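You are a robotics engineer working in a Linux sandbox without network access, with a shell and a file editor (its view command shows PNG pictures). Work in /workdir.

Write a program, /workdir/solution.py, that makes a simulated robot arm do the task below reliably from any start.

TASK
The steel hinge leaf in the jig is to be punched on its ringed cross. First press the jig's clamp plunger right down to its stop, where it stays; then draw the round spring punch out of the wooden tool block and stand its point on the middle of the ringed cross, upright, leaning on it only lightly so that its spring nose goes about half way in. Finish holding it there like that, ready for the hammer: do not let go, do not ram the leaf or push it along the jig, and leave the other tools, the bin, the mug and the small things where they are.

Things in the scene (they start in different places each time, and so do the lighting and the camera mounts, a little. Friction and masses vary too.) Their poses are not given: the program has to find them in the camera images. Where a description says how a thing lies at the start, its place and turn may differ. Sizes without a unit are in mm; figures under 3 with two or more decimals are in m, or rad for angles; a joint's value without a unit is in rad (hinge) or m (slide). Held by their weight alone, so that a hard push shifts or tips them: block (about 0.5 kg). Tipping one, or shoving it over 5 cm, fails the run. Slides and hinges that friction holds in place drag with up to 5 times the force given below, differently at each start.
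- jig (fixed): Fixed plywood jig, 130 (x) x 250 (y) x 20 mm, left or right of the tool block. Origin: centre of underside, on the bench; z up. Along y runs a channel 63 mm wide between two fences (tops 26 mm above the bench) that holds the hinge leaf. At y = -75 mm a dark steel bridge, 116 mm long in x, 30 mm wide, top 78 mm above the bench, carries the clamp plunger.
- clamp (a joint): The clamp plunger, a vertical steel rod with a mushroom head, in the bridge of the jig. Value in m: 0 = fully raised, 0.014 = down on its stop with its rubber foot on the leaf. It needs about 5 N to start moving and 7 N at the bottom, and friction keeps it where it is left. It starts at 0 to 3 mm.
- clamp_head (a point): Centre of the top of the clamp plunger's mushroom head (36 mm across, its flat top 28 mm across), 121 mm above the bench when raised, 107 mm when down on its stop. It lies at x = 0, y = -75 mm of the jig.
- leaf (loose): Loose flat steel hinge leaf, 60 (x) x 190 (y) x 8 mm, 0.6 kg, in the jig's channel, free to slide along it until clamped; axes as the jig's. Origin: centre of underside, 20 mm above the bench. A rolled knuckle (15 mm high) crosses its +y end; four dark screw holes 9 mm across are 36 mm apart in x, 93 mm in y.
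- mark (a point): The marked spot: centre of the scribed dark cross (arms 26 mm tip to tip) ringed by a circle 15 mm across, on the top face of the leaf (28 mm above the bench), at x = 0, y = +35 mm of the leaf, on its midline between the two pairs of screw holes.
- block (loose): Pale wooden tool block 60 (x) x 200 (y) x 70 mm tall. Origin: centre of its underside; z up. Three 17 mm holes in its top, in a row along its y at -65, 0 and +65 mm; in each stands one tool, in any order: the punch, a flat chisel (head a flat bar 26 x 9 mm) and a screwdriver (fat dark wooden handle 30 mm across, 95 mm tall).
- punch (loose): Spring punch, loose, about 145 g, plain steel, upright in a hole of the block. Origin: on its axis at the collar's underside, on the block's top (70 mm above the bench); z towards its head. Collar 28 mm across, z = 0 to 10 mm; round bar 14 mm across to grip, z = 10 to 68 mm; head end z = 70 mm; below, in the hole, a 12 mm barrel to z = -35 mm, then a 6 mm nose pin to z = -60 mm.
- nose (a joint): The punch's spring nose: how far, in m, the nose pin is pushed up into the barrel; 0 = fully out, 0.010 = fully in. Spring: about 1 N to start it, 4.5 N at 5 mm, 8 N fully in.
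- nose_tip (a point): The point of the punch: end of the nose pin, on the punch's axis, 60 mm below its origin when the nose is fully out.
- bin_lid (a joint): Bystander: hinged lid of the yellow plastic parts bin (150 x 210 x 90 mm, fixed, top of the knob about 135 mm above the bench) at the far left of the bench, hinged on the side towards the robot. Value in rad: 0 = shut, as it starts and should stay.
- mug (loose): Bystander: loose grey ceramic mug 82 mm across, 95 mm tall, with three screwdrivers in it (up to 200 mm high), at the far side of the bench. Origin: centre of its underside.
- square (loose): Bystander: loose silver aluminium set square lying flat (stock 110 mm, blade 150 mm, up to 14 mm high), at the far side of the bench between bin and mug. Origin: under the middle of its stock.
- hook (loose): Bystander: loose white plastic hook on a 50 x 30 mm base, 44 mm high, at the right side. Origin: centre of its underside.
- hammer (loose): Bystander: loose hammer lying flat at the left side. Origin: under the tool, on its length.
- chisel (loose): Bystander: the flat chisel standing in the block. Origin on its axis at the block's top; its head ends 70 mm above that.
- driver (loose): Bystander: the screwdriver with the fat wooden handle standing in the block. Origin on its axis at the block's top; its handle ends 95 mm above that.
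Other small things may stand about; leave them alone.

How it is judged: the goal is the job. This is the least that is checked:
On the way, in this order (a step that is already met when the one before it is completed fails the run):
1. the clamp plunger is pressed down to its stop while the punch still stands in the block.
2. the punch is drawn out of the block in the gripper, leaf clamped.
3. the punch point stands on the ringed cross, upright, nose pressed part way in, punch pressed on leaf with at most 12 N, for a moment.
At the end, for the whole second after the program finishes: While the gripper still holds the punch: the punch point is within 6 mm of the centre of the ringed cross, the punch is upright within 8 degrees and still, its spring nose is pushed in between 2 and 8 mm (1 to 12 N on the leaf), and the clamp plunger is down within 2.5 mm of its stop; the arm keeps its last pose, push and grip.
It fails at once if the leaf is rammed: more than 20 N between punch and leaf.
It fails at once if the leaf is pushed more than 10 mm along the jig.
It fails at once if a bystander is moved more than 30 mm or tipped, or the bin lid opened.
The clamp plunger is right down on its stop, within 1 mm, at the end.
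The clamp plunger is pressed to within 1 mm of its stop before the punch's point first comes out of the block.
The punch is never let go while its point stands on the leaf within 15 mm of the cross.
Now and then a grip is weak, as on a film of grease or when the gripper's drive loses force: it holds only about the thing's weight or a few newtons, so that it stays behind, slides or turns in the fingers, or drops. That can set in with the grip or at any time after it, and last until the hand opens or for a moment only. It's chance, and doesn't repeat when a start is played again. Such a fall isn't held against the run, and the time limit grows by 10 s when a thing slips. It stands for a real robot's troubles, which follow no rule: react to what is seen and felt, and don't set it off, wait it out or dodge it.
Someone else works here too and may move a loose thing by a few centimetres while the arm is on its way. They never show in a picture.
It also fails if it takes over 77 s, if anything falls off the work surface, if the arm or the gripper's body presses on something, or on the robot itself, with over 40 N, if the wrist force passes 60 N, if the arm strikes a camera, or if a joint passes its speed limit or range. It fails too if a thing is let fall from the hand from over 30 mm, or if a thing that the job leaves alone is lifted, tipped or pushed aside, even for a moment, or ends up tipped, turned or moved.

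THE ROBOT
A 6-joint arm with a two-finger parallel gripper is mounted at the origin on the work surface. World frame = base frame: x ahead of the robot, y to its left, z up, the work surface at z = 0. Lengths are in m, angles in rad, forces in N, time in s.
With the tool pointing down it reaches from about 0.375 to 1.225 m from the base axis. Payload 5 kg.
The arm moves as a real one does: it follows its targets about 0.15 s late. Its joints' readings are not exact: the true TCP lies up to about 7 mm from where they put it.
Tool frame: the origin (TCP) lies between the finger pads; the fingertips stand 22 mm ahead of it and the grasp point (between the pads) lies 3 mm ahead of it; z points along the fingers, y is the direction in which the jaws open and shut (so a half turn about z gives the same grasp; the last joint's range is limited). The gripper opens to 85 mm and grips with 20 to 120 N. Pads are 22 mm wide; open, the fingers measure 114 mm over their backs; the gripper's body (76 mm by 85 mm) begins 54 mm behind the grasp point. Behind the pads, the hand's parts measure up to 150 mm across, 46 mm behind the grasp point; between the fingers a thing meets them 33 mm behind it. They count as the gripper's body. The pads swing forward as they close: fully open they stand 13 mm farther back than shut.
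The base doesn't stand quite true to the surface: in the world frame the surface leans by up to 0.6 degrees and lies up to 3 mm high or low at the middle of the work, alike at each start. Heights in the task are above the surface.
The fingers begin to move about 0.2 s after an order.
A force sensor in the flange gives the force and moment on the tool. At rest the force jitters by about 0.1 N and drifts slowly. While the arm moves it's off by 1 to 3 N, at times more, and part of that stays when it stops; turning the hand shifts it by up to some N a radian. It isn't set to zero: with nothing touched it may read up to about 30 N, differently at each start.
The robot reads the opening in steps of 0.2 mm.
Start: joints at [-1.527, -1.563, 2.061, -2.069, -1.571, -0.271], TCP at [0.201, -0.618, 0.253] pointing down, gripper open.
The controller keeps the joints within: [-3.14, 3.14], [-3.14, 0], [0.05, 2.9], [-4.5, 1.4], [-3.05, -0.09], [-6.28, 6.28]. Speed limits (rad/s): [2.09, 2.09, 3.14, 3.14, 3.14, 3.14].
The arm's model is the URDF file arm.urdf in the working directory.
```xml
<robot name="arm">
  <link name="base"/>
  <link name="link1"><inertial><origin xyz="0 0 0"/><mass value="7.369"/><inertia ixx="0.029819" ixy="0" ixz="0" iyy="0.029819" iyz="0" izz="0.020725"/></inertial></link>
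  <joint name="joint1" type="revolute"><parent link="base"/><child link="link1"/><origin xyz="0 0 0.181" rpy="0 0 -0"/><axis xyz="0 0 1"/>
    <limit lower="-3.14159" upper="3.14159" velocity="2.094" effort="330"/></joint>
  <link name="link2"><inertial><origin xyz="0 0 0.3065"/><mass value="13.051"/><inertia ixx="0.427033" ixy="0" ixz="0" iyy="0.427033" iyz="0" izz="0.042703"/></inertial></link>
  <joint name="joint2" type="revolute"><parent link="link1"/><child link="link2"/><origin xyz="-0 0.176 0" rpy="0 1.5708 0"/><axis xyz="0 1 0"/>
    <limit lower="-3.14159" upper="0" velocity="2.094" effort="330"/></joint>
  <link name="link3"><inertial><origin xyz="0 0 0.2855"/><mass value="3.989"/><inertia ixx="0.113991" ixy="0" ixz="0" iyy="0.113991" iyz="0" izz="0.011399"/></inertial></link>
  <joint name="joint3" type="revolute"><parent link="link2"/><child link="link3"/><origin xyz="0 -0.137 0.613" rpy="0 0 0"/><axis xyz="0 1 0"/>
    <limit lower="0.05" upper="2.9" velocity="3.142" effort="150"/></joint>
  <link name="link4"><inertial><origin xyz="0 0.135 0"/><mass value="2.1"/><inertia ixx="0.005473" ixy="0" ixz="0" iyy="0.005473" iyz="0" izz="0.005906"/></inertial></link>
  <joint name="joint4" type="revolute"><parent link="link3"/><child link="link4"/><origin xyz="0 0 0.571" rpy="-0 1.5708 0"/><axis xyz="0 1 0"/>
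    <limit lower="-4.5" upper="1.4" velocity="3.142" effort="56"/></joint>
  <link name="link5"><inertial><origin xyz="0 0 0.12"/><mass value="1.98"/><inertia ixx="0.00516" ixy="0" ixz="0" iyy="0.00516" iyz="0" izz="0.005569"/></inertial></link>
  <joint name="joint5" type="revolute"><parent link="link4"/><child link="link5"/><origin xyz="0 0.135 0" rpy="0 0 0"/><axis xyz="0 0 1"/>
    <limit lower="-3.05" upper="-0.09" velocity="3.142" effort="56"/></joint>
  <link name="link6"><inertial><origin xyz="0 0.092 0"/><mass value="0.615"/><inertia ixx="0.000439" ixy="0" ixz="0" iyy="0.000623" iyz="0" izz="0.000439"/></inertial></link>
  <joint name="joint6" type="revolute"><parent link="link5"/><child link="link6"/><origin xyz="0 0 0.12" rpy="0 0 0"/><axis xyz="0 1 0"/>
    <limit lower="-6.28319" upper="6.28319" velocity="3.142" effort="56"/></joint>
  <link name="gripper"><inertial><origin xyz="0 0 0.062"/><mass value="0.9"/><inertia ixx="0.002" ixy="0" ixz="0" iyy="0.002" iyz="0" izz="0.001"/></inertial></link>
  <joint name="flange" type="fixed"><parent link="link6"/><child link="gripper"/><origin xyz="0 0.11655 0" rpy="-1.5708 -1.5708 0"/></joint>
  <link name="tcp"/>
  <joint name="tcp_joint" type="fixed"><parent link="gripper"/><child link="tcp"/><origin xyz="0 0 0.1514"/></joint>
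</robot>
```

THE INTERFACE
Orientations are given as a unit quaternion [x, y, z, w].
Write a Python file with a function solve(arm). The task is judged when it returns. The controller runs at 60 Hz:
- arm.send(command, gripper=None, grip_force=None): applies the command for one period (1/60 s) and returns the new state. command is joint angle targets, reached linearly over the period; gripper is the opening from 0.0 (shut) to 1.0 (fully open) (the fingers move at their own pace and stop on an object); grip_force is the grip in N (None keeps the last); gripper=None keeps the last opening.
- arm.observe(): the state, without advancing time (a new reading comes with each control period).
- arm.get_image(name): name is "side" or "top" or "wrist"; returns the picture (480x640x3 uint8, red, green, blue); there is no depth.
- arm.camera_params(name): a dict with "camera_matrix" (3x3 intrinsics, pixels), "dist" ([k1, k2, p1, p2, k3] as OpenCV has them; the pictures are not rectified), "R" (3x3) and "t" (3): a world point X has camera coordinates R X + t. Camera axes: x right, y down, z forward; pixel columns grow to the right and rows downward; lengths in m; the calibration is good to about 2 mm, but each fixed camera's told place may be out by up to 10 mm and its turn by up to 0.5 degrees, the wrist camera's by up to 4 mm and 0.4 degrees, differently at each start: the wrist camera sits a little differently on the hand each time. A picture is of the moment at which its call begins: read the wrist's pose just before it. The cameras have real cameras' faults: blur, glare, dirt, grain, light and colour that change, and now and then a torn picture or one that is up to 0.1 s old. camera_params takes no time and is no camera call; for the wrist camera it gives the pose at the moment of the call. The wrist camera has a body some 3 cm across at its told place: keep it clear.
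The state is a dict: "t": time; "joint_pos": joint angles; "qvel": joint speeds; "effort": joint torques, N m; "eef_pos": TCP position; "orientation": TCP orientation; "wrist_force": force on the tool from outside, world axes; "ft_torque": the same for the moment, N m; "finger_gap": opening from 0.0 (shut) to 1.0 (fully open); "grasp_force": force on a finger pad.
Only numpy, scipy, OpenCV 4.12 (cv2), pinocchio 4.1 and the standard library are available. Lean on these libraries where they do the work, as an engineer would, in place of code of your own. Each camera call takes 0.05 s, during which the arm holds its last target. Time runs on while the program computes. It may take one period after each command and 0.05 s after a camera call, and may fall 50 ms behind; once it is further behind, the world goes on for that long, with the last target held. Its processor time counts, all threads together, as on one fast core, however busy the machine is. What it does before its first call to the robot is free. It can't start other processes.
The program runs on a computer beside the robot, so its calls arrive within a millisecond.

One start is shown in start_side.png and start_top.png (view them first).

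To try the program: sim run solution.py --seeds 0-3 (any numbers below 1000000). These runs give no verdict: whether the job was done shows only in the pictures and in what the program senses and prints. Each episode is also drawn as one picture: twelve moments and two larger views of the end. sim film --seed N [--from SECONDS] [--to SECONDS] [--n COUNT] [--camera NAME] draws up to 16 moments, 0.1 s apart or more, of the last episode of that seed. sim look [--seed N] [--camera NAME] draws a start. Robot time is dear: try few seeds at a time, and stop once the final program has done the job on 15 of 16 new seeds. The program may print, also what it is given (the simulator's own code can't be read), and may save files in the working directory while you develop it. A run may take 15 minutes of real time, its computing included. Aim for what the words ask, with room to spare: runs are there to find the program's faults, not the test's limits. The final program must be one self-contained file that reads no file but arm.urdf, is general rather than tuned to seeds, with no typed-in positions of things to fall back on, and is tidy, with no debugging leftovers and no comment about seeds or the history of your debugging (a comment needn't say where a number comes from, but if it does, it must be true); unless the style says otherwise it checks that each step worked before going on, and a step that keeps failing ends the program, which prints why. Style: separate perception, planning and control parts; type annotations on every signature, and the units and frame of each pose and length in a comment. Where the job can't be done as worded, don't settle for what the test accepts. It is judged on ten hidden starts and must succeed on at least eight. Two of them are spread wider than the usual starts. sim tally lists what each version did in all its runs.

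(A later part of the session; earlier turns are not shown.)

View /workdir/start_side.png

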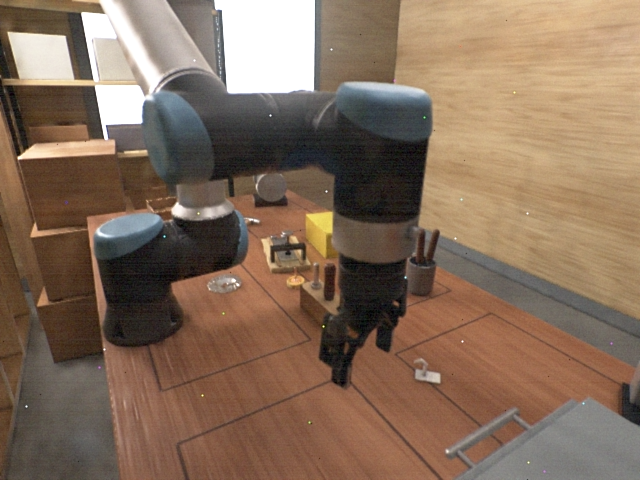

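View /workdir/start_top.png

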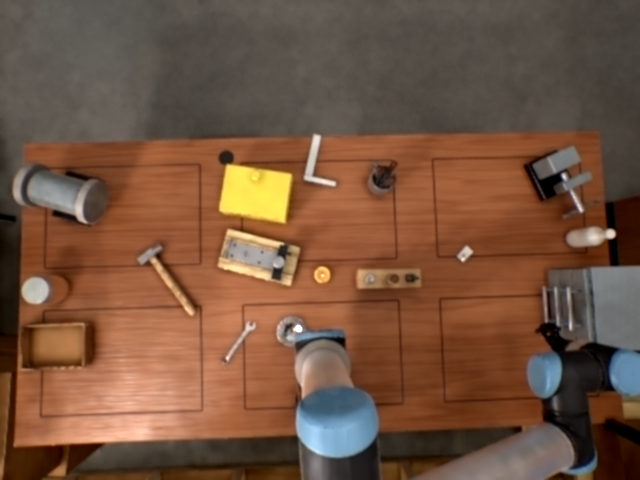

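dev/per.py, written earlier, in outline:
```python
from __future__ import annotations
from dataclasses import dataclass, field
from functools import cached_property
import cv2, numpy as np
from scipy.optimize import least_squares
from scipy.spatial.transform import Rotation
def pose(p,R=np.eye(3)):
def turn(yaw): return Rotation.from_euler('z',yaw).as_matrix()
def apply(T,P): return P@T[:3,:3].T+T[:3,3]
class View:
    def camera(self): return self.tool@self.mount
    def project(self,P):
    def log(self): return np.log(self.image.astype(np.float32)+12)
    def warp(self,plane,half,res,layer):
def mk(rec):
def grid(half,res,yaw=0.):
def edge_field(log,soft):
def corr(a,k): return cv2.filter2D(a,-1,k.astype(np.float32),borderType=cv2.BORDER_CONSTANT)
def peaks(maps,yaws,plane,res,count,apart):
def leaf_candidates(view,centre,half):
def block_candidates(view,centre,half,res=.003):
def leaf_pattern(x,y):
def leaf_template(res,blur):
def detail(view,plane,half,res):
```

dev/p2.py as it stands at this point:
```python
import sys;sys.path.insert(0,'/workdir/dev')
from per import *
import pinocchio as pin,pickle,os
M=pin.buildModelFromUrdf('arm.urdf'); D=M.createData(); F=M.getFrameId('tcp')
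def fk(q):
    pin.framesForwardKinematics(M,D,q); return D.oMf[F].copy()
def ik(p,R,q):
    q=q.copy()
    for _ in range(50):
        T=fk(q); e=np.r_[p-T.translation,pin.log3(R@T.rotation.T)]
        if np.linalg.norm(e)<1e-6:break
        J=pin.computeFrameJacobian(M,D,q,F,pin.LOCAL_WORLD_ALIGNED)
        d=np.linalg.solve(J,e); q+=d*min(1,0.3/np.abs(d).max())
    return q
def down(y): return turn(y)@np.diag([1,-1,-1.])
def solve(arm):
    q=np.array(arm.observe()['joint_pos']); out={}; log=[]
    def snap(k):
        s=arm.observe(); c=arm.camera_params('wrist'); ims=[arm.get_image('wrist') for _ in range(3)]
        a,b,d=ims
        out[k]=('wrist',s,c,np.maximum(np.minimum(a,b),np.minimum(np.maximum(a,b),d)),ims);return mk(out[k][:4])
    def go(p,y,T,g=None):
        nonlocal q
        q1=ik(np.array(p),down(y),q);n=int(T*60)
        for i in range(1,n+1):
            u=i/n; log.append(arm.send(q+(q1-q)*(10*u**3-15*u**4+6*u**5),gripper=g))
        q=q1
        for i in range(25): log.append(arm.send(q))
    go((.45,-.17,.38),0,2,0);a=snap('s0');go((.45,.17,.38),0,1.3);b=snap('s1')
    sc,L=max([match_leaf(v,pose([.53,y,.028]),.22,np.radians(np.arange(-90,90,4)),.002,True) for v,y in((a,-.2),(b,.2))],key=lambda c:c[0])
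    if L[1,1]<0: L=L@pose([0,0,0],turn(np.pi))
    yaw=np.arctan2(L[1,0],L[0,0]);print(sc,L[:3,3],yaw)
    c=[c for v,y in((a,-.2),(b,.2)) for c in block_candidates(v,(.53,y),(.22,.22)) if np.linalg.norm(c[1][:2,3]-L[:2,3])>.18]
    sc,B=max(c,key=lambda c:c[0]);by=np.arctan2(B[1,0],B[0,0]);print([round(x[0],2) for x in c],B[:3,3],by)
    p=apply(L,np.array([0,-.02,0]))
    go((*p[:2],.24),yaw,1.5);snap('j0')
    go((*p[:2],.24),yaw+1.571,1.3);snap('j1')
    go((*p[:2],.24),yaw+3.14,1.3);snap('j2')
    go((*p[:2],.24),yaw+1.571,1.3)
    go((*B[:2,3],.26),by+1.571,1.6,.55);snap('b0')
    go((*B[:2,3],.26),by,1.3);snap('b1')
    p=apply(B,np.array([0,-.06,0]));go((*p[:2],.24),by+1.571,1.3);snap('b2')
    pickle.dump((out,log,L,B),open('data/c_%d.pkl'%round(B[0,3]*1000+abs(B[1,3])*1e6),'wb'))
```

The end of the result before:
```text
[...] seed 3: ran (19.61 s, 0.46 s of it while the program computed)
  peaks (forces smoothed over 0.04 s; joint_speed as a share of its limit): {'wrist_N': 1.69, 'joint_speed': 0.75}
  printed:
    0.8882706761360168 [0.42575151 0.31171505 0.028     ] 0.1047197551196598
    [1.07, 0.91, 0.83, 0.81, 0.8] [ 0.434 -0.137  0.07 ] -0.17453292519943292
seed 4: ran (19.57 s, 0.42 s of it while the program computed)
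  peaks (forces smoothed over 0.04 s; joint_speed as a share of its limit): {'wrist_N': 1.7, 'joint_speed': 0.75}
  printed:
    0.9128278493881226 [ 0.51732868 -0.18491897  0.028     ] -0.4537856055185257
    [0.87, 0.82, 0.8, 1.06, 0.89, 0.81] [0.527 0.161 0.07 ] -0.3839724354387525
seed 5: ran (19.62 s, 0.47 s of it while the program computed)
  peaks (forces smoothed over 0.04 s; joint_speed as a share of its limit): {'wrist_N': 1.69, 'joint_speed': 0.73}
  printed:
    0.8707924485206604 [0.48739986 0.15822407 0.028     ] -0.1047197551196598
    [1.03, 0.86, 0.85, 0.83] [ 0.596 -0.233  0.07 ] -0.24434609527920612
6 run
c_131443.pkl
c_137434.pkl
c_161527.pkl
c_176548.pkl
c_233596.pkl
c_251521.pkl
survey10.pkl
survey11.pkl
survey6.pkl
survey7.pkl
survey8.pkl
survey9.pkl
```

```bash
cd /workdir; i=0; for k in 176548 131443 251521 137434 161527 233596; do mv data/c_$k.pkl data/close$i.pkl; i=$((i+1)); done; python -c "
import pickle,cv2,numpy as np
rows=[]
for s in range(6):
    o,l,L,B=pickle.load(open(f'data/close{s}.pkl','rb'))
    rows.append(np.hstack([cv2.resize(o[k][3][120:300,215:445],None,fx=1.6,fy=1.6,interpolation=cv2.INTER_CUBIC) for k in ('j0','j1','b0','b1','b2')]))
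cv2.imwrite('m0.png',np.vstack(rows)[...,::-1])
"
```

View /workdir/m0.png

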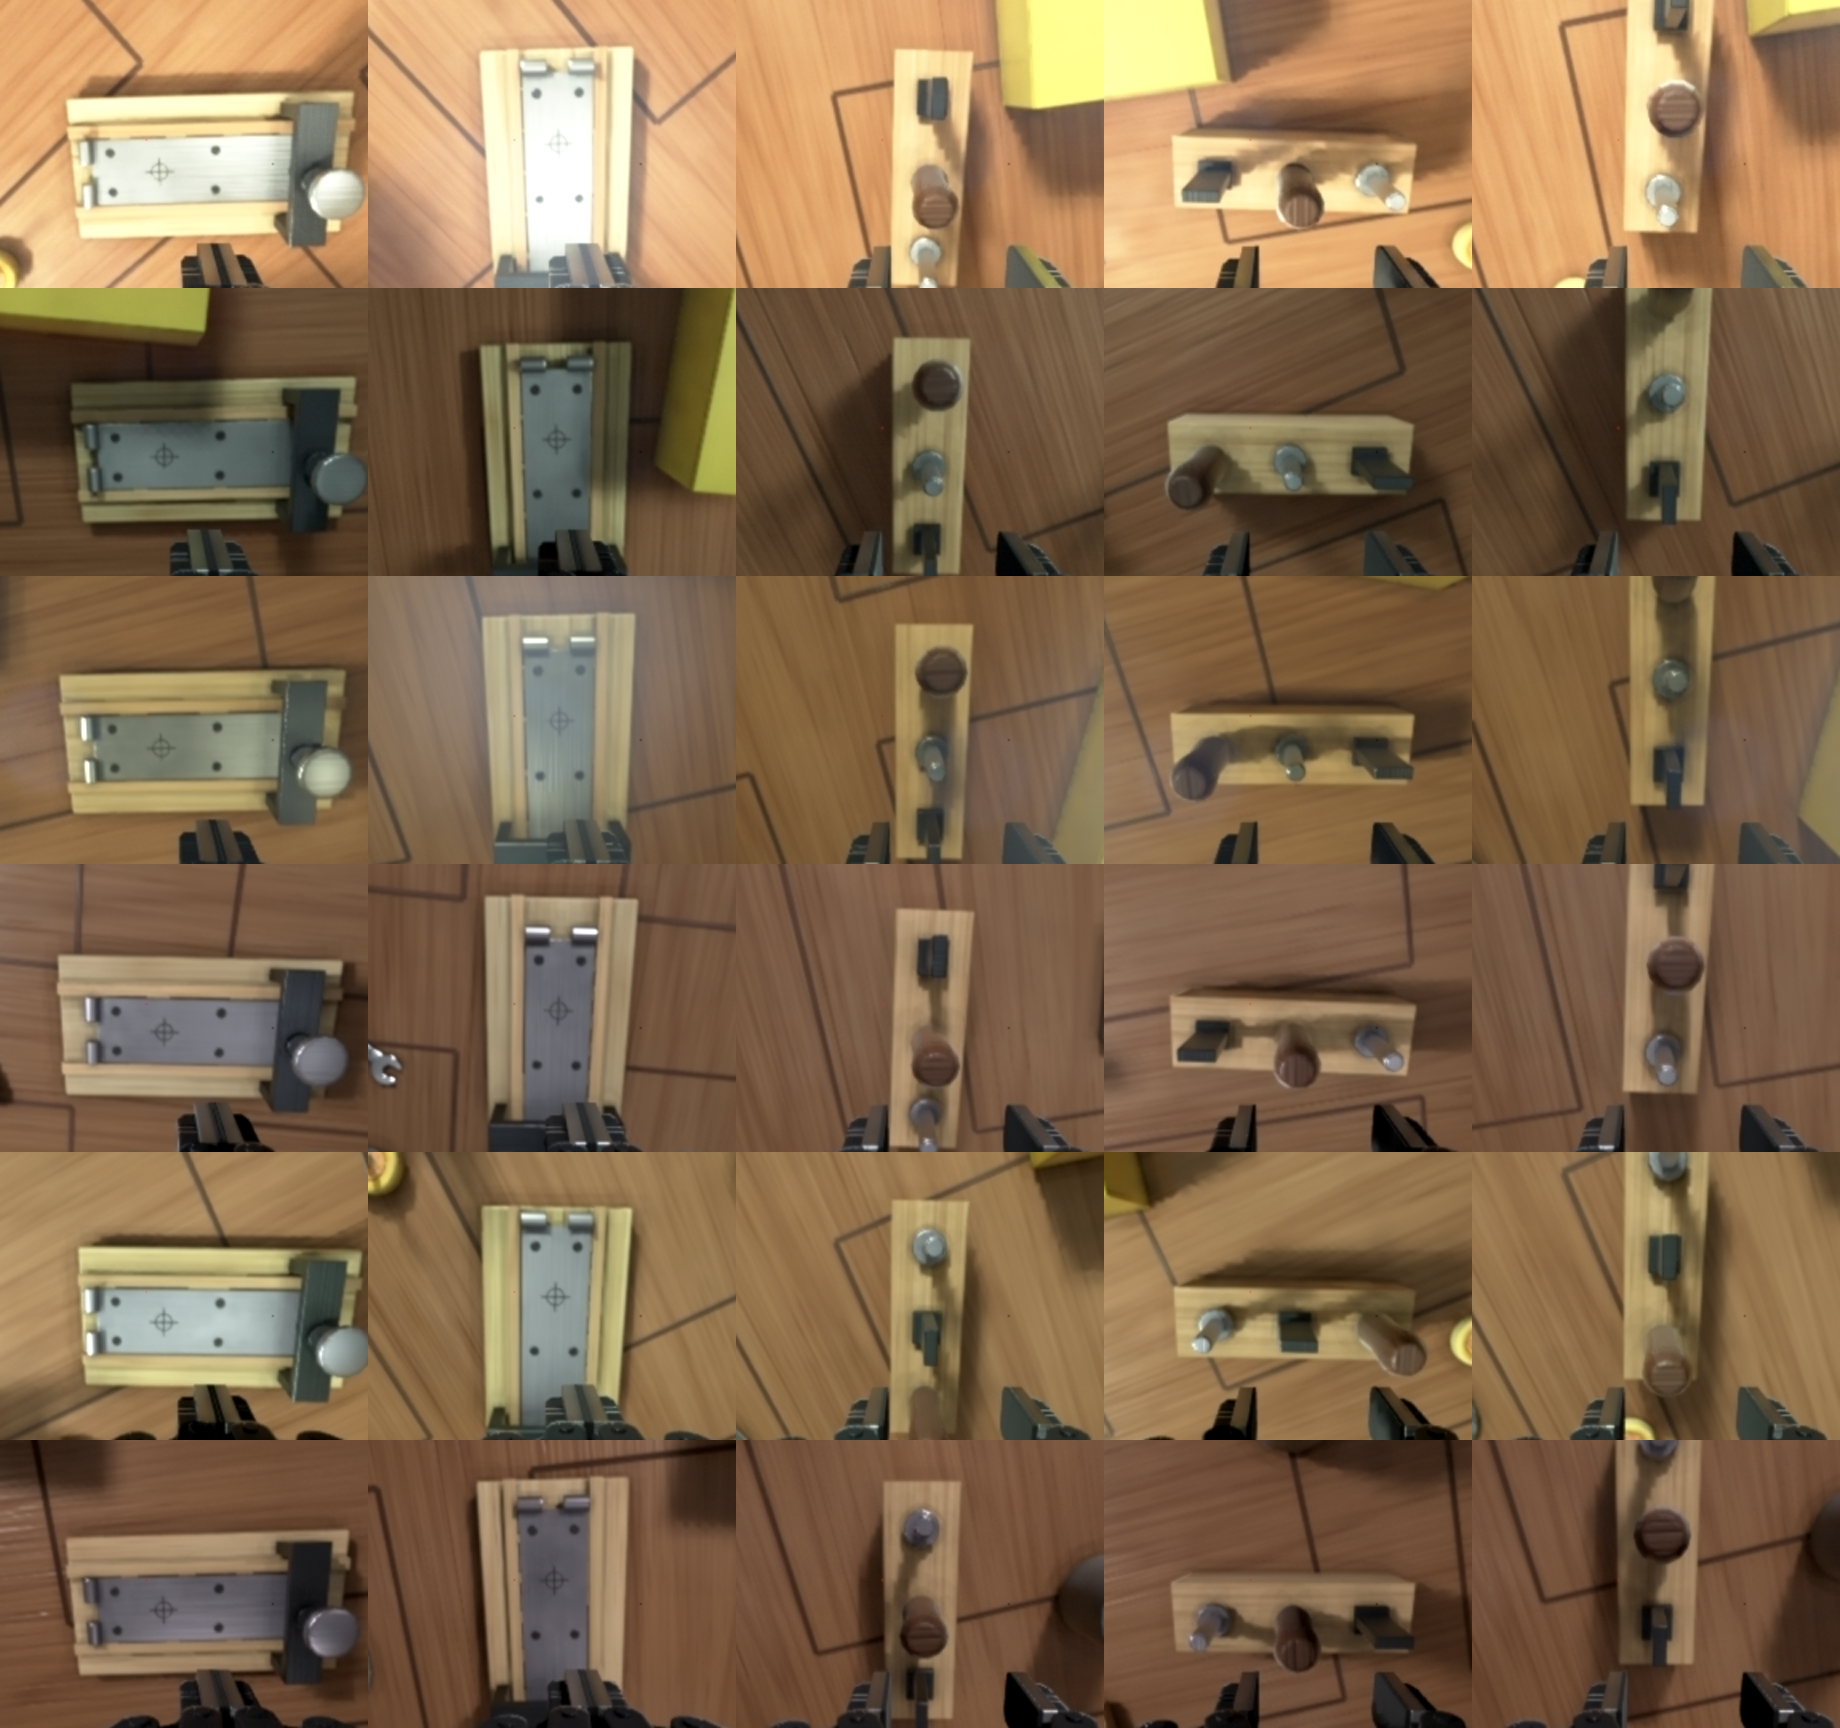

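```bash
cd /workdir; cat >> dev/per.py <<'E'

SPOTS=np.c_[np.vstack([HOLES,MARK]),np.zeros(5)]
def leaf_pixels(view,leaf):
    res=.0005;out=[]
    g=detail(view,leaf,(.036,.066),res);t=leaf_template(res,.0008)
    for k,(x,y,_) in enumerate(SPOTS):
        n=16 if k<4 else 28;m=7
        ti,tj=round(x/res)+t.shape[1]//2,round(y/res)+t.shape[0]//2
        gi,gj=round(x/res)+g.shape[1]//2,round(y/res)+g.shape[0]//2
        tp=np.pad(t,4)[tj+4-n:tj+n+5,ti+4-n:ti+n+5]
        s=cv2.matchTemplate(g[gj-n-m:gj+n+m+1,gi-n-m:gi+n+m+1],tp,cv2.TM_CCOEFF_NORMED)
        _,v,_,(i,j)=cv2.minMaxLoc(s)
        if not(0<i<2*m and 0<j<2*m) or v<.5: out.append([np.nan]*2);continue
        f=lambda a,b,c:.5*(a-c)/(a-2*b+c)
        d=np.array([i-m+f(*s[j,i-1:i+2]),j-m+f(*s[j-1:j+2,i]),0])*res
        out.append(view.project(apply(leaf,SPOTS[k]+d)))
    return np.array(out)
def nudge(x): return pose(x[:3],Rotation.from_rotvec(x[3:6]).as_matrix())
def calib(views,pix,leaf):
    def res(x):
        r=[(View(None,v.K,v.tool,v.mount@nudge(x[:6])).project(apply(leaf@nudge(x[6:]),SPOTS))-p).ravel()/.2 for v,p in zip(views,pix)]
        return np.r_[np.nan_to_num(np.concatenate(r)),x/[.0025,.0025,.0025,.004,.004,.004,.02,.02,.004,.007,.007,.1]]
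    s=least_squares(res,np.zeros(12),x_scale=.001,loss='soft_l1',f_scale=2)
    return views[0].mount@nudge(s.x[:6]),leaf@nudge(s.x[6:]),s
def sample(layer,uv):
    m=uv.reshape(-1,uv.shape[-2],2).astype(np.float32)
    o=cv2.remap(layer,m,None,cv2.INTER_LINEAR);return o.reshape(uv.shape[:-1]+o.shape[2:])
def support(view,P,T,soft=.05):
    if not hasattr(view,'ef'): view.ef=np.dstack(edge_field(cv2.GaussianBlur(view.log,(0,0),.6),soft))
    uv=view.project(P);d=view.project(P+1e-4*T)-uv;e=sample(view.ef,uv)
    return -(e[...,0]*(d[...,0]**2-d[...,1]**2)+e[...,1]*2*d[...,0]*d[...,1])/((d**2).sum(-1)+1e-12)
def circle(r,n=32):
    a=np.arange(n)*2*np.pi/n;c,s=np.cos(a),np.sin(a)
    return np.c_[r*c,r*s,0*a],np.c_[-s,c,0*a]
def find_head(view,leaf):
    x,y=np.meshgrid(np.arange(-.006,.0061,.0005),np.arange(-.15,-.06,.0005))
    C=apply(leaf,np.c_[x.ravel(),y.ravel(),0*x.ravel()+.088]);P,T=circle(.018)
    s=support(view,C[:,None]+P,T).mean(1);k=s.argmax();return s[k],C[k]
def punch_outline(o,a,cam,free=False):
    w=cam-o;h=(w*a).sum(-1,keepdims=True);u=w-h*a;d=np.linalg.norm(u,axis=-1,keepdims=True);u=u/d;v=np.cross(a,u)
    P=[];T=[]
    def arc(r,z,an):
        for t in np.radians(an): P.append((r*np.cos(t),r*np.sin(t),z));T.append((-np.sin(t),np.cos(t),0))
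    def side(r,zs):
        for z in zs:
            for s in(-1,1):P.append((0,s*r,z));T.append((0,0,1))
    arc(.014,.01,np.arange(-140,141,14));arc(.014,0,np.arange(-80,81,20));arc(.0068,.069,np.arange(60,301,24));side(.007,np.linspace(.035,.066,5))
    B=np.stack([u,v,a*np.ones_like(u)],1)
    return o[:,None]+np.array(P)@B,np.array(T)@B
E
cat > dev/t3.py <<'E'
import sys,pickle,time;sys.path.insert(0,'dev')
from per import *
np.set_printoptions(precision=2,suppress=True,linewidth=150)
for s in range(6):
    o,l,L,B=pickle.load(open(f'data/close{s}.pkl','rb'));V={k:mk(o[k][:4]) for k in o}
    vs=[V[k] for k in('j0','j1','j2')];pix=[]
    for v in vs:
        a,T=match_leaf(v,L,.015,np.radians(np.arange(-6,7,2)),.001,True);pix.append(leaf_pixels(v,T));print(round(a,2),T[1,1]>0,end=' ')
    print()
    for sub in([0,1],[1,2],[0,2],[0,1,2]):
        m,leaf,r=calib([vs[i] for i in sub],[pix[i] for i in sub],L)
        print(s,sub,r.x[:3]*1e3,np.degrees(r.x[3:6]),leaf[:3,3]*1e3,np.degrees(r.x[9:11]),'rms',(r.fun[:-12].std()*.2).round(2))
    for v in V.values(): v.mount=m
    for k in('j0','j2'):
        a,h=find_head(V[k],leaf);print('  head',round(a,2),apply(np.linalg.inv(leaf),h)*1e3)
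    for k in('b0','b1','b2'):
        v=V[k];sc,Bk=block_candidates(v,B[:2,3],(.13,.13),.002)[0];row=[]
        for y in(-.065,0,.065):
            c=apply(Bk,np.array([0,y,0]));c[2]=leaf[2,3]+.042
            gx,gy=grid((.006,.006),.0005);O=c+np.c_[gx.ravel(),gy.ravel(),0*gx.ravel()]
            P,T=punch_outline(O,np.array([0,0,1.]),v.camera[:3,3]);e=support(v,P,T).mean(1);j=e.argmax()
            ins=np.median(sample(v.log,v.project(O[j]+circle(.0105)[0]+[0,0,.01])),0);out=np.median(sample(v.log,v.project(O[j]+circle(.023)[0])),0)
            d=ins-out
            row.append(f'{e[j]:.2f} {O[j,:2]*1e3} lum {d.mean():.2f} w {d[0]-d[2]:.2f}')
        print('  ',k,round(sc,2),' | '.join(row))
E
python dev/t3.py
```

```text
0.92 True 0.84 True 0.93 True 
0 [0, 1] [-0.6  -2.31  1.29] [ 0.12 -0.05 -0.01] [ 389.14 -214.99   33.46] [-0.13 -0.04] rms 0.05
0 [1, 2] [-0.73 -2.24  1.3 ] [ 0.13 -0.02  0.  ] [ 389.19 -215.07   33.4 ] [-0.17 -0.04] rms 0.06
0 [0, 2] [-0.69 -2.42  1.25] [ 0.1  -0.03 -0.  ] [ 389.13 -215.04   33.38] [-0.18 -0.04] rms 0.05
0 [0, 1, 2] [-0.75 -2.34  1.29] [ 0.11 -0.02  0.  ] [ 389.15 -215.03   33.45] [-0.23 -0.06] rms 0.06
  head 0.68 [  -0.5 -115.5   88. ]
  head 0.77 [  -1.5 -115.5   88. ]
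   b0 0.99 0.56 [536.21 113.49] lum 0.32 w -0.35 | 0.31 [551. 175.] lum -0.18 w -0.10 | 0.31 [564.79 244.51] lum -0.75 w -0.30
   b1 0.99 0.41 [535.71 111.99] lum 0.02 w -0.27 | 0.28 [548.  173.5] lum -0.56 w -0.03 | 0.45 [563.29 234.01] lum -0.77 w -0.15
   b2 0.99 0.44 [534.71 111.49] lum -0.10 w -0.21 | 0.45 [548.5 172. ] lum -0.64 w 0.10 | 0.48 [561.29 234.01] lum -0.78 w -0.26
0.93 True 0.94 True 0.94 True 
1 [0, 1] [ 1.85 -1.87  1.05] [0.08 0.09 0.  ] [542.59 244.64  32.22] [-0.01  0.01] rms 0.04
1 [1, 2] [ 1.89 -1.81  1.07] [0.09 0.08 0.  ] [542.58 244.6   32.23] [0.02 0.  ] rms 0.04
1 [0, 2] [ 1.93 -1.83  1.09] [0.08 0.08 0.  ] [542.57 244.63  32.3 ] [ 0.01 -0.02] rms 0.04
1 [0, 1, 2] [ 1.88 -1.84  1.08] [0.08 0.09 0.  ] [542.58 244.62  32.28] [ 0.01 -0.  ] rms 0.04
  head 0.67 [   0.5 -114.5   88. ]
  head 0.64 [   0.  -115.5   88. ]
   b0 1.13 0.43 [ 420.15 -194.77] lum -0.98 w -0.21 | 0.42 [ 449.  -131.5] lum -0.29 w -0.38 | 0.51 [471.85 -74.23] lum -0.81 w 0.04
   b1 0.89 0.42 [ 422.91 -188.82] lum -0.88 w -0.34 | 0.43 [ 449. -132.] lum -0.16 w -0.37 | 0.33 [469.09 -76.18] lum -0.60 w 0.03
   b2 1.02 0.44 [ 424.15 -191.27] lum -0.90 w -0.38 | 0.37 [ 448.  -132.5] lum -0.21 w -0.42 | 0.18 [473.35 -70.73] lum -0.60 w 0.10
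0.92 True 0.88 True 0.93 True 
2 [0, 1] [-1.2  -2.85  0.81] [ 0.13 -0.11 -0.02] [ 519.15 -158.08   32.1 ] [-0.19 -0.09] rms 0.06
2 [1, 2] [-1.36 -2.74  0.93] [ 0.14 -0.08 -0.01] [ 519.13 -158.07   32.43] [-0.05 -0.07] rms 0.05
2 [0, 2] [-1.18 -2.88  0.85] [ 0.12 -0.11 -0.02] [ 519.16 -158.07   32.26] [-0.15 -0.1 ] rms 0.06
2 [0, 1, 2] [-1.05 -2.81  0.87] [ 0.13 -0.13 -0.03] [ 519.15 -158.07   32.26] [-0.19 -0.12] rms 0.06
  head 0.63 [  -2.  -107.5   88. ]
  head 0.77 [  -0.5 -107.    88. ]
   b0 1.18 0.37 [511.78 193.93] lum -0.70 w -0.44 | 0.43 [525. 254.] lum -0.24 w -0.21 | 0.45 [541.72 311.57] lum -0.49 w -0.15
   b1 1.03 0.37 [512.78 190.43] lum -0.62 w -0.23 | 0.35 [526. 253.] lum -0.36 w -0.33 | 0.25 [541.22 310.07] lum -0.59 w -0.31
   b2 1.09 0.33 [510.28 191.43] lum -0.68 w -0.60 | 0.48 [524.  253.5] lum -0.15 w -0.33 | 0.29 [542.22 316.57] lum -0.35 w -0.06
0.93 True 0.92 True 0.93 True 
3 [0, 1] [-0.11 -0.55  1.38] [ 0.04 -0.01 -0.  ] [427.85 309.44  32.09] [-0.05  0.01] rms 0.05
3 [1, 2] [-0.2  -0.49  1.35] [0.04 0.01 0.  ] [427.86 309.36  31.96] [-0.13 -0.02] rms 0.05
3 [0, 2] [-0.15 -0.57  1.37] [0.03 0.   0.  ] [427.81 309.39  32.1 ] [-0.11  0.01] rms 0.04
3 [0, 1, 2] [-0.29 -0.54  1.37] [0.04 0.03 0.01] [427.83 309.4   32.08] [-0.13 -0.  ] rms 0.05
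  head 0.84 [  -0.5 -102.    88. ]
  head 0.83 [  -1.  -100.5   88. ]
   b0 0.96 0.50 [ 422.71 -200.01] lum -0.27 w -0.18 | 0.12 [ 441. -132.] lum -0.34 w 0.02 | 0.34 [450.29 -66.99] lum -0.85 w -0.42
   b1 1.0 0.45 [ 423.28 -199.57] lum -0.24 w -0.13 | 0.26 [ 434.5 -143. ] lum -0.28 w 0.01 | 0.42 [450.22 -77.93] lum -0.96 w -0.04
   b2 0.98 0.48 [ 422.78 -198.07] lum -0.08 w -0.20 | 0.59 [ 436.5 -139.5] lum -0.42 w -0.02 | 0.51 [448.22 -78.43] lum -0.97 w -0.28
0.95 True 0.96 True 0.95 True 
4 [0, 1] [-0.24 -0.04  1.14] [ 0.   -0.03 -0.01] [ 515.74 -185.94   30.95] [-0.09 -0.08] rms 0.05
4 [1, 2] [-0.29  0.14  1.16] [ 0.02 -0.02 -0.  ] [ 515.75 -186.01   30.86] [-0.1  -0.07] rms 0.05
4 [0, 2] [-0.31 -0.05  1.08] [ 0.   -0.01 -0.  ] [ 515.71 -185.98   30.8 ] [-0.06 -0.09] rms 0.04
4 [0, 1, 2] [-0.34  0.03  1.14] [ 0.01 -0.01  0.  ] [ 515.73 -185.98   30.9 ] [-0.12 -0.11] rms 0.05
  head 0.69 [   0.  -118.5   88. ]
  head 0.76 [  -1.5 -119.5   88. ]
   b0 1.01 0.32 [501.65 100.23] lum -0.08 w -0.03 | 0.51 [529.  162.5] lum -0.56 w -0.40 | 0.46 [553.35 220.77] lum -0.13 w -0.46
   b1 1.02 0.31 [506.15  96.73] lum -0.14 w -0.01 | 0.41 [528.  155.5] lum -0.68 w -0.12 | 0.46 [554.85 215.27] lum -0.44 w -0.18
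   b2 1.0 0.20 [502.65  99.23] lum 0.15 w -0.06 | 0.31 [524.  155.5] lum -0.81 w -0.37 | 0.54 [551.85 219.77] lum -0.22 w -0.42
0.96 True 0.96 True 0.95 True 
5 [0, 1] [-1.4   1.79  1.36] [-0.08 -0.06  0.01] [484.25 158.48  30.17] [-0.03 -0.02] rms 0.05
5 [1, 2] [-1.36  2.    1.45] [-0.07 -0.06  0.  ] [484.23 158.36  30.27] [-0.06 -0.03] rms 0.06
5 [0, 2] [-1.24  1.83  1.43] [-0.09 -0.07  0.  ] [484.18 158.42  30.33] [-0.02 -0.08] rms 0.05
5 [0, 1, 2] [-1.48  1.9   1.43] [-0.08 -0.04  0.01] [484.21 158.42  30.28] [-0.03 -0.07] rms 0.06
  head 0.81 [  -0.5 -110.5   88. ]
  head 0.84 [   0.  -110.5   88. ]
   b0 1.06 0.41 [ 572.78 -289.57] lum -0.56 w -0.08 | 0.26 [ 589. -231.] lum -0.14 w -0.05 | 0.32 [ 601.72 -164.43] lum -0.24 w -0.29
   b1 1.0 0.41 [ 576.78 -294.57] lum -0.98 w -0.05 | 0.47 [ 588.5 -229.5] lum -0.59 w 0.10 | 0.41 [ 607.22 -166.43] lum -0.41 w -0.30
   b2 1.14 0.41 [ 576.78 -288.07] lum -0.43 w -0.34 | 0.52 [ 588.  -229.5] lum -0.51 w 0.10 | 0.51 [ 606.72 -165.43] lum -0.39 w -0.34
```

```bash
cd /workdir; cat > dev/t4.py <<'E'
import sys,pickle,time;sys.path.insert(0,'dev')
from per import *
np.set_printoptions(precision=2,suppress=True,linewidth=150)
rows=[]
for s,y in enumerate([-.065,0,0,-.065,.065,.065]):
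    o,l,L,B=pickle.load(open(f'data/close{s}.pkl','rb'));V={k:mk(o[k][:4]) for k in o}
    vs=[V[k] for k in('j0','j1','j2')];pix=[leaf_pixels(v,match_leaf(v,L,.015,np.radians(np.arange(-6,7,2)),.001,True)[1]) for v in vs]
    m,leaf,r=calib(vs,pix,L);row=[]
    for k in('b0','b1','b2'):
        v=V[k];v.mount=m;sc,Bk=block_candidates(v,B[:2,3],(.13,.13),.002)[0]
        c=apply(Bk,np.array([0,y,0]));c[2]=leaf[2,3]+.042
        gx,gy=grid((.006,.006),.0005);O=c+np.c_[gx.ravel(),gy.ravel(),0*gx.ravel()]
        P,T=punch_outline(O,np.array([0,0,1.]),v.camera[:3,3]);e=support(v,P,T).mean(1);j=e.argmax()
        uv=v.project(P[j]);c0=(uv.mean(0)-24).astype(int);c0=np.maximum(c0,0)
        cr=lambda im:cv2.resize(im[c0[1]:c0[1]+48,c0[0]:c0[0]+48],None,fx=6,fy=6,interpolation=cv2.INTER_CUBIC)
        a=cr(v.image);a=np.clip(a*(200/np.percentile(a,95)),0,255).astype(np.uint8)
        for p in uv: cv2.circle(a,tuple(((p-c0+.5)*6).astype(int).tolist()),1,(0,255,0),-1)
        w=cr(v.log[...,0]-v.log[...,2]);w=cv2.cvtColor(np.clip(w*300+50,0,255).astype(np.uint8),cv2.COLOR_GRAY2RGB)
        row+=[a,w]
    rows.append(np.hstack(row))
cv2.imwrite('m0.png',np.vstack(rows)[...,::-1])
E
python dev/t4.py
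```

View /workdir/m0.png

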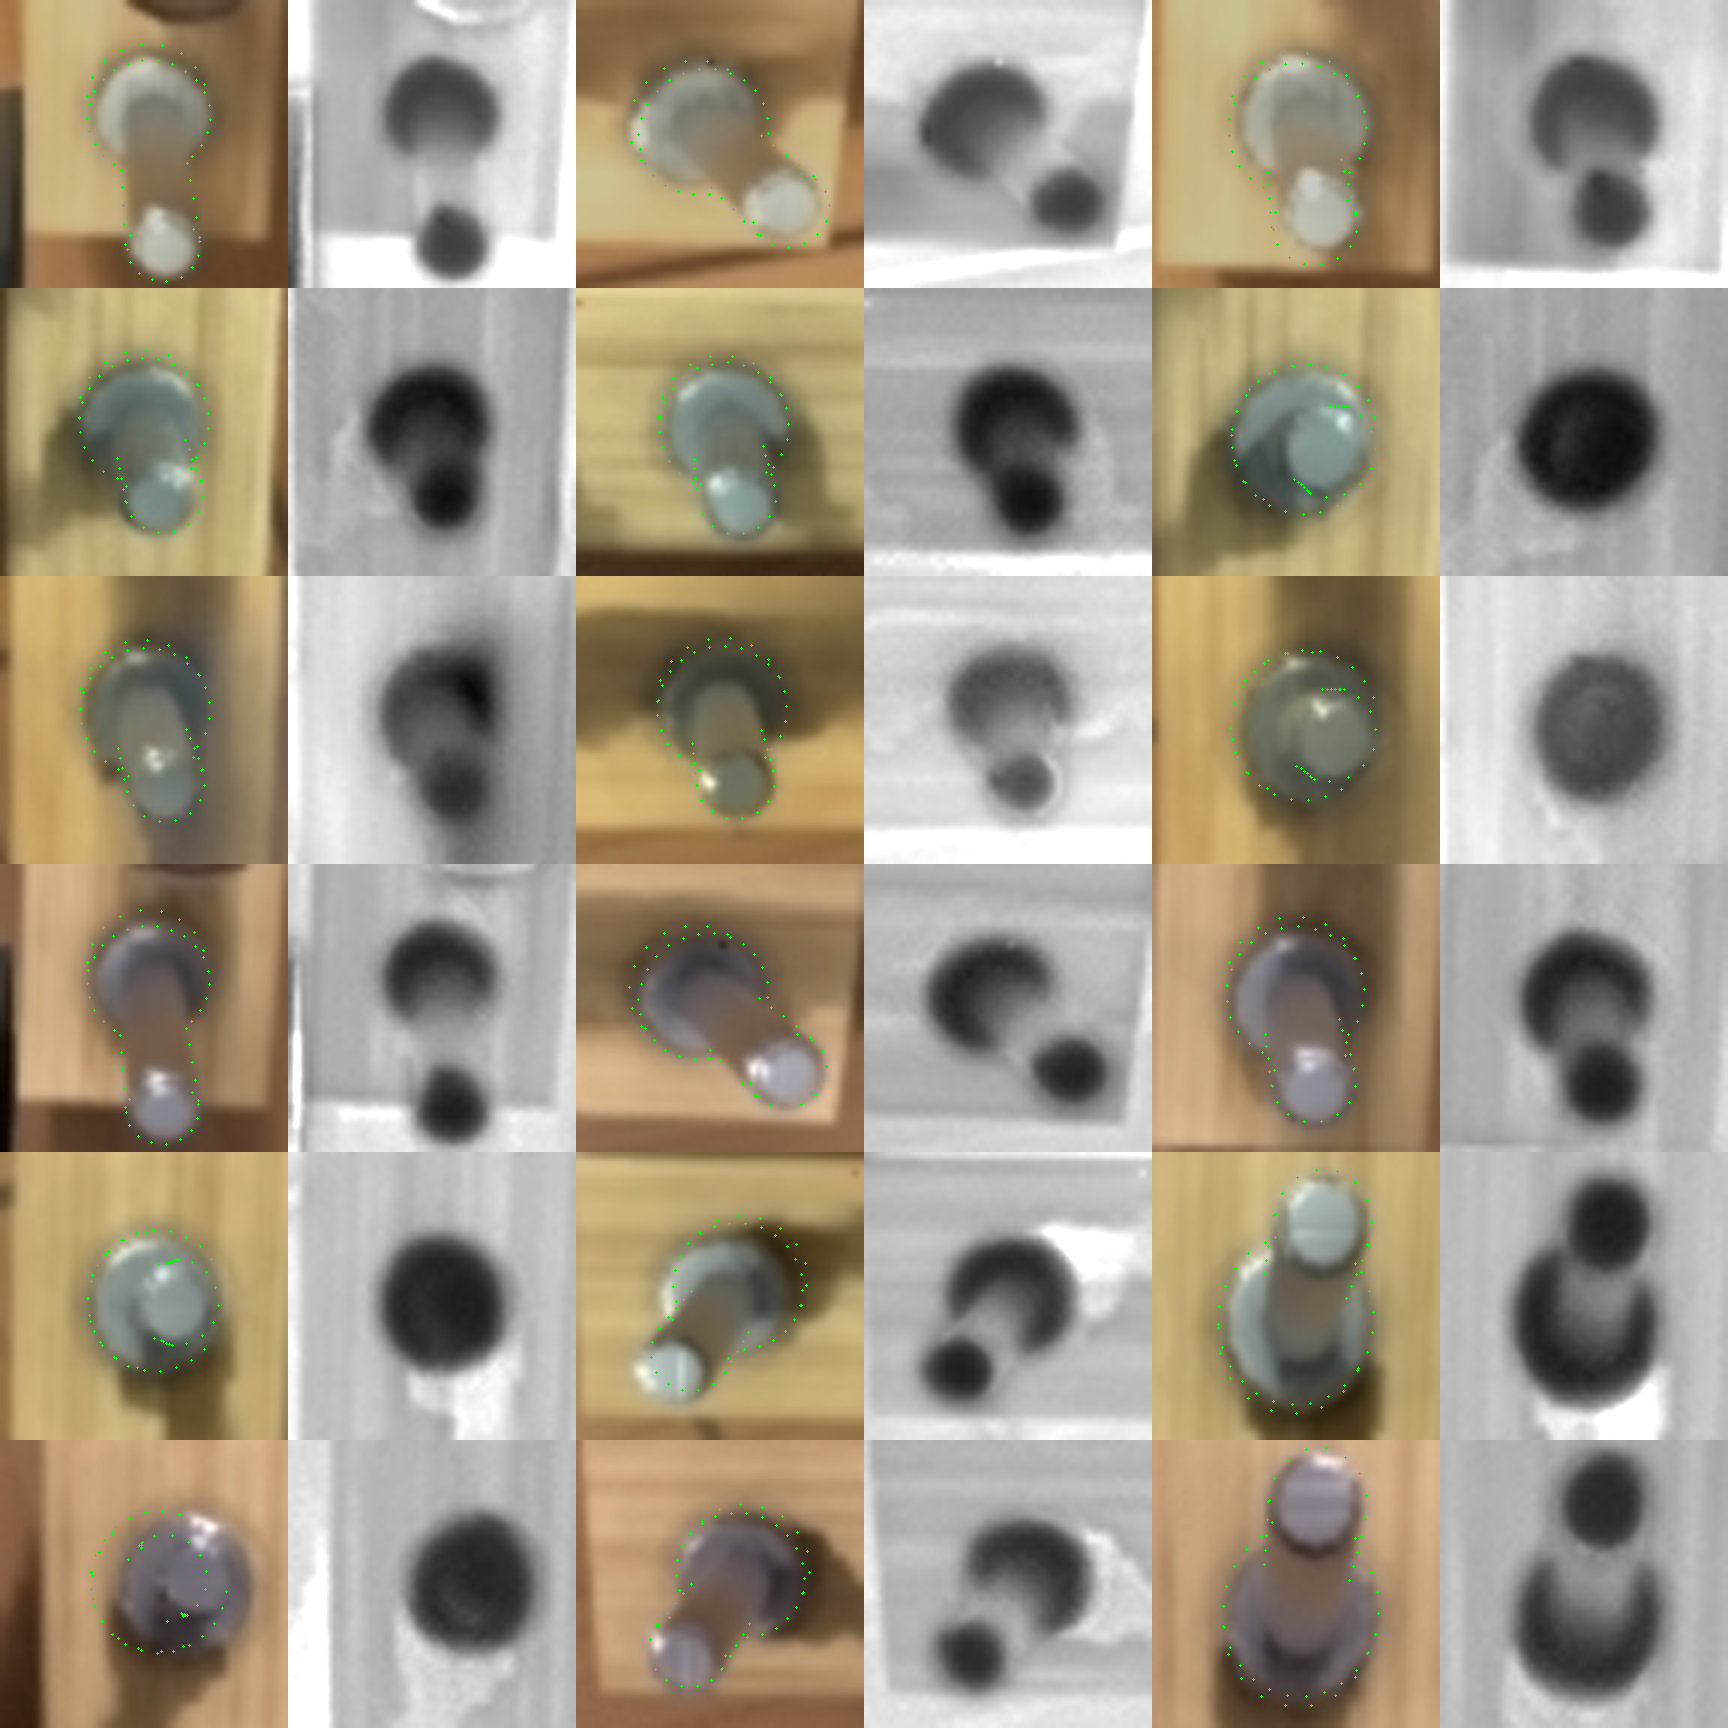

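```bash
cd /workdir; cat >> dev/per.py <<'E'

def warmth(view):
    if not hasattr(view,'wm'): view.wm=cv2.GaussianBlur(view.log[...,0]-view.log[...,2],(0,0),.6)
    return view.wm
def rim_contrast(view,C,r):
    U=circle(1.,24)[0];w=warmth(view)
    return sample(w,view.project(C[:,None]+U*(r+.0017)))-sample(w,view.project(C[:,None]+U*(r-.0017)))
def standing(view,c,reach=.007):
    gx,gy=grid((reach,reach),.0005);O=c+np.c_[gx.ravel(),gy.ravel(),0*gx.ravel()]
    sq=lambda d:np.sign(d)*np.sqrt(abs(d))
    a=sq(rim_contrast(view,O+[0,0,.0095],.013)).mean(1);b=sq(rim_contrast(view,O+[0,0,.07],.006)).mean(1)
    j=(a+.5*b).argmax();o=O[j]
    top=np.median(sample(view.log,view.project(o+circle(.003)[0]+[0,0,.07])),0)
    wood=np.percentile(sample(view.log,view.project(o+circle(.023)[0])),70,axis=0)
    d=top-wood
    return o,a[j],b[j],d[2],d[0]-d[2]
E
cat > dev/t5.py <<'E'
import sys,pickle,time;sys.path.insert(0,'dev')
from per import *
np.set_printoptions(precision=1,suppress=True,linewidth=150)
for s,yy in enumerate([-.065,0,0,-.065,.065,.065]):
    o,l,L,B=pickle.load(open(f'data/close{s}.pkl','rb'));V={k:mk(o[k][:4]) for k in o}
    vs=[V[k] for k in('j0','j1','j2')];pix=[leaf_pixels(v,match_leaf(v,L,.015,np.radians(np.arange(-6,7,2)),.001,True)[1]) for v in vs]
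    m,leaf,r=calib(vs,pix,L)
    for k in('b0','b1','b2'):
        v=V[k];v.mount=m;sc,Bk=block_candidates(v,B[:2,3],(.13,.13),.002)[0];row=[]
        for y in sorted((-.065,0,.065),key=lambda y:y!=yy):
            c=apply(Bk,np.array([0,y,0]));c[2]=leaf[2,3]+.042
            p,*r=standing(v,c);row.append((f'{p[:2]*1e3} {(p-c)[:2]*1e3}' if y==yy else '')+' %.2f %.2f b%.2f w%.2f'%tuple(r))
        print(s,k,' | '.join(row))
E
python dev/t5.py
python - <<'E'
s=open('/workdir/dev/p2.py').read()
i=s.index("    p=apply(L,np.array([0,-.02,0]))")
s=s[:i]+'''    p=apply(L,np.array([0,-.02,0]))
    go((*p[:2],.24),yaw,1.5);v0=snap('j0')
    go((*p[:2],.24),yaw+1.571,1.3);v1=snap('j1')
    vs=[v0,v1];pix=[leaf_pixels(v,match_leaf(v,L,.015,np.radians(np.arange(-6,7,2)),.001,True)[1]) for v in vs]
    m,leaf,r=calib(vs,pix,L);v0.mount=m;_,h=find_head(v0,leaf);print(leaf[:3,3],h)
    def creep(p,y,v,dist,fmax):
        nonlocal q
        p=np.array(p);f0=np.mean([s['wrist_force'] for s in log[-8:]],0)
        for i in range(int(dist/abs(v)*60)):
            p[2]-=v/60;q=ik(p,down(y),q);log.append(arm.send(q));log[-1]['cmd']=p.copy();log[-1]['f']=log[-1]['wrist_force']-f0
            if log[-1]['f'][2]>fmax:break
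        for i in range(40): log.append(arm.send(q));log[-1]['cmd']=p.copy();log[-1]['f']=log[-1]['wrist_force']-f0
        return p
    y=yaw+1.571
    go((*h[:2],.2),y,1);go((*h[:2],h[2]+.005+.022+.008),y,1);snap('pre')
    p=creep((*h[:2],h[2]+.035),y,.005,.04,36);snap('down')
    go((*h[:2],.24),y,1)
    go((*B[:2,3],.26),by+1.571,1.6,.55);v=snap('b0');v.mount=m
    sc,Bk=block_candidates(v,B[:2,3],(.13,.13),.002)[0];y=np.arctan2(Bk[1,0],Bk[0,0])+1.571;c=[]
    for d in(-.065,0,.065):
        o=apply(Bk,np.array([0,d,0]));o[2]=leaf[2,3]+.040;c.append(standing(v,o))
    o=max(c,key=lambda c:c[1]+c[2]+.5*c[3])[0]
    go((*o[:2],.2),y,1.2);v=snap('over');v.mount=m;o2=standing(v,o)[0];print(o,o2);o=o2
    go(o+[0,0,.047],y,1.2);snap('around')
    for i in range(50):log.append(arm.send(q,gripper=0,grip_force=60))
    snap('held');print(log[-1])
    go(o+[0,0,.08],y,1);snap('half')
    go(o+[0,0,.19],y,1.2);snap('up')
    mark=apply(leaf,SPOTS[4]);y=yaw+1.571
    go((*mark[:2],.3),y,1.5);snap('high')
    p=mark+[0,0,.107+.012];go(p,y,1.5);snap('hover')
    creep(p,y,.005,.025,4.5);snap('end')
    pickle.dump((out,log,leaf,m,o),open('data/g_%d.pkl'%round(abs(B[1,3])*1e3),'wb'))
'''
open('/workdir/dev/p3.py','w').write(s)
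E
sim run dev/p3.py --seeds 0-2
```

```text
0 b0 [537.2 114.5] [-1.5  2.5] 0.44 0.57 b0.27 w-0.36 |  0.24 0.09 b-0.62 w0.07 |  0.41 0.35 b-0.52 w-0.43
0 b1 [538.2 113.5] [-0.5  1.5] 0.44 0.48 b0.34 w-0.39 |  0.02 0.16 b-0.49 w0.04 |  0.28 0.28 b-0.39 w-0.33
0 b2 [536.7 113.5] [-2.   1.5] 0.37 0.51 b0.24 w-0.32 |  0.16 0.11 b-0.45 w-0.02 |  0.31 0.34 b-0.48 w-0.33
1 b0 [ 448. -132.] [-1.  3.] 0.38 0.46 b0.04 w-0.46 |  0.41 0.43 b-0.52 w-0.47 |  0.26 0.02 b-0.66 w-0.11
1 b1 [ 447.5 -132.5] [2.5 0.5] 0.38 0.48 b0.14 w-0.44 |  0.31 0.39 b-0.50 w-0.54 |  -0.02 0.16 b-0.60 w-0.15
1 b2 [ 447.5 -132.5] [0.5 2.5] 0.52 0.35 b0.10 w-0.49 |  0.39 0.36 b-0.60 w-0.49 |  0.02 0.10 b-1.38 w0.06
2 b0 [525.5 253.5] [0.5 0.5] 0.33 0.38 b0.06 w-0.55 |  0.37 0.37 b-0.38 w-0.53 |  0.22 0.19 b-0.60 w-0.17
2 b1 [527.  253.5] [2.  0.5] 0.31 0.44 b-0.05 w-0.39 |  0.26 0.33 b-0.43 w-0.42 |  0.21 0.27 b-0.58 w-0.52
2 b2 [525.  252.5] [0.  1.5] 0.47 0.30 b0.03 w-0.51 |  0.42 0.41 b-0.29 w-0.76 |  0.12 0.14 b-0.51 w-0.15
3 b0 [ 423.7 -198.5] [-1.   2.5] 0.44 0.52 b0.17 w-0.48 |  0.03 0.23 b-0.55 w-0.03 |  0.41 0.33 b-0.61 w-0.49
3 b1 [ 424.3 -198.6] [4.  1.5] 0.43 0.50 b0.31 w-0.44 |  -0.02 0.20 b-0.45 w-0.04 |  0.19 0.38 b-0.66 w-0.46
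3 b2 [ 422.8 -199.1] [2.5 1. ] 0.39 0.51 b0.15 w-0.37 |  0.27 0.13 b-0.66 w-0.03 |  0.32 0.39 b-0.62 w-0.49
4 b0 [553.3 219.3] [2. 0.] 0.54 0.36 b0.21 w-0.53 |  0.10 0.16 b-0.36 w-0.04 |  0.38 0.39 b-0.55 w-0.49
4 b1 [553.8 218.8] [ 0.5 -0.5] 0.38 0.53 b0.39 w-0.47 |  0.15 0.25 b-0.38 w-0.09 |  0.15 0.40 b-0.23 w-0.48
4 b2 [551.8 219.3] [0.5 0. ] 0.43 0.55 b0.31 w-0.49 |  0.20 0.20 b-0.39 w-0.04 |  0.44 0.35 b-0.55 w-0.55
5 b0 [ 607.7 -165.9] [0. 2.] 0.49 0.29 b-0.05 w-0.46 |  0.27 0.37 b-0.77 w-0.35 |  0.06 0.25 b-0.64 w0.12
5 b1 [ 606.7 -166.9] [ 1. -1.] 0.38 0.50 b0.07 w-0.43 |  0.29 0.39 b-0.90 w-0.42 |  0.16 0.16 b-0.77 w0.04
5 b2 [ 606.2 -165.9] [0.5 2. ] 0.34 0.53 b0.12 w-0.43 |  0.36 0.32 b-0.75 w-0.44 |  0.25 0.22 b-0.86 w0.12
seed 0: stopped at 16.68 s: the force at the wrist passed 60 N (16.68 s, 0.57 s of it while the program computed)
  peaks (forces smoothed over 0.04 s; joint_speed as a share of its limit): {'wrist_N': 60.11, 'joint_speed': 0.7}
  printed:
    0.8262404799461365 [ 0.38639199 -0.2160231   0.028     ] -0.7330382858376184
    [0.93, 0.77, 0.75, 1.1, 0.83, 0.77] [0.548 0.176 0.07 ] -0.17453292519943292
    [ 0.38913009 -0.21499743  0.0334758 ] [ 0.3139977  -0.30246542  0.12173097]
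seed 1: ran (39.08 s, 0.49 s of it while the program computed)
  peaks (forces smoothed over 0.04 s; joint_speed as a share of its limit): {'wrist_N': 58.74, 'joint_speed': 0.7}
  printed:
    0.9112403988838196 [0.5397401  0.24969035 0.028     ] -0.03490658503988659
    [1.05, 0.87, 0.81, 0.83, 0.74] [ 0.443 -0.131  0.07 ] -0.3839724354387525
    [0.54260201 0.24464427 0.03217121] [0.54157014 0.13016036 0.1201875 ]
    [ 0.448      -0.1325      0.07217121] [ 0.448      -0.1315      0.07217121]
    {'t': 25.2083, 'joint_pos': array([-0.66737902, -1.7259723 ,  2.50068257, -2.34580793, -1.57077578,
           -1.85441687]), 'qvel': array([ 2.69260395e-04,  1.06775531e-04,  7.25525937e-05,  4.01868775e-04,
            6.25004605e-04, -2.17720840e-04]), 'effort': array([ 7.97387062e-02, -1.90163428e+01, -3.31756470e+01, -3.96022623e+00,
            6.24611506e-03,  1.82118141e-02]), 'eef_pos': array([ 0.44810128, -0.13156539,  0.1193009 ]), 'orientation': array([8.28977735e-01, 5.59281585e-01, 5.57276448e-05, 1.40351525e-04]), 'wrist_force': array([-2.87945039,  4.32490419, -1.2348523 ]), 'ft_torque': array([0.09246723, 0.1764868 , 0.06632633]), 'grasp_force': 58.34056377410889, 'finger_gap': 0.1468384074941452}
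seed 2: ran (38.19 s, 0.64 s of it while the program computed)
  peaks (forces smoothed over 0.04 s; joint_speed as a share of its limit): {'wrist_N': 56.77, 'joint_speed': 0.7}
  printed:
    0.8756850361824036 [ 0.51736268 -0.15974707  0.028     ] -0.24434609527920612
    [0.88, 0.82, 0.82, 1.08, 0.81, 0.77] [0.521 0.251 0.07 ] -0.24434609527920612
    [ 0.51914289 -0.15808304  0.03212839] [ 0.49325506 -0.26212404  0.1205    ]
    [0.5255     0.253      0.07212839] [0.5255     0.2535     0.07212839]
    {'t': 24.9083, 'joint_pos': array([ 0.14663617, -1.51325992,  2.30376469, -2.36159749, -1.57080001,
           -1.18002476]), 'qvel': array([ 5.78044284e-05, -3.33672713e-05,  1.11281553e-04, -3.50029847e-04,
           -3.92471450e-04, -2.18372497e-04]), 'effort': array([ 1.48487240e-01, -3.89706512e+01, -3.30523592e+01, -4.04438493e+00,
           -2.19766888e-02, -2.83223412e-02]), 'eef_pos': array([0.52561959, 0.25351866, 0.11925668]), 'orientation': array([7.87945881e-01, 6.15744481e-01, 1.27940412e-04, 7.48105307e-05]), 'wrist_force': array([-4.82719068e+00,  1.02131038e-02, -1.15723560e+01]), 'ft_torque': array([ 0.08588404,  0.20872512, -0.02424344]), 'grasp_force': 58.34610164165497, 'finger_gap': 0.1468384074941452}
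seed 0 drawn, picture: /workdir/pics/film_17_0.png
seed 1 drawn, picture: /workdir/pics/film_17_1.png
seed 2 drawn, picture: /workdir/pics/film_17_2.png
3 run
```

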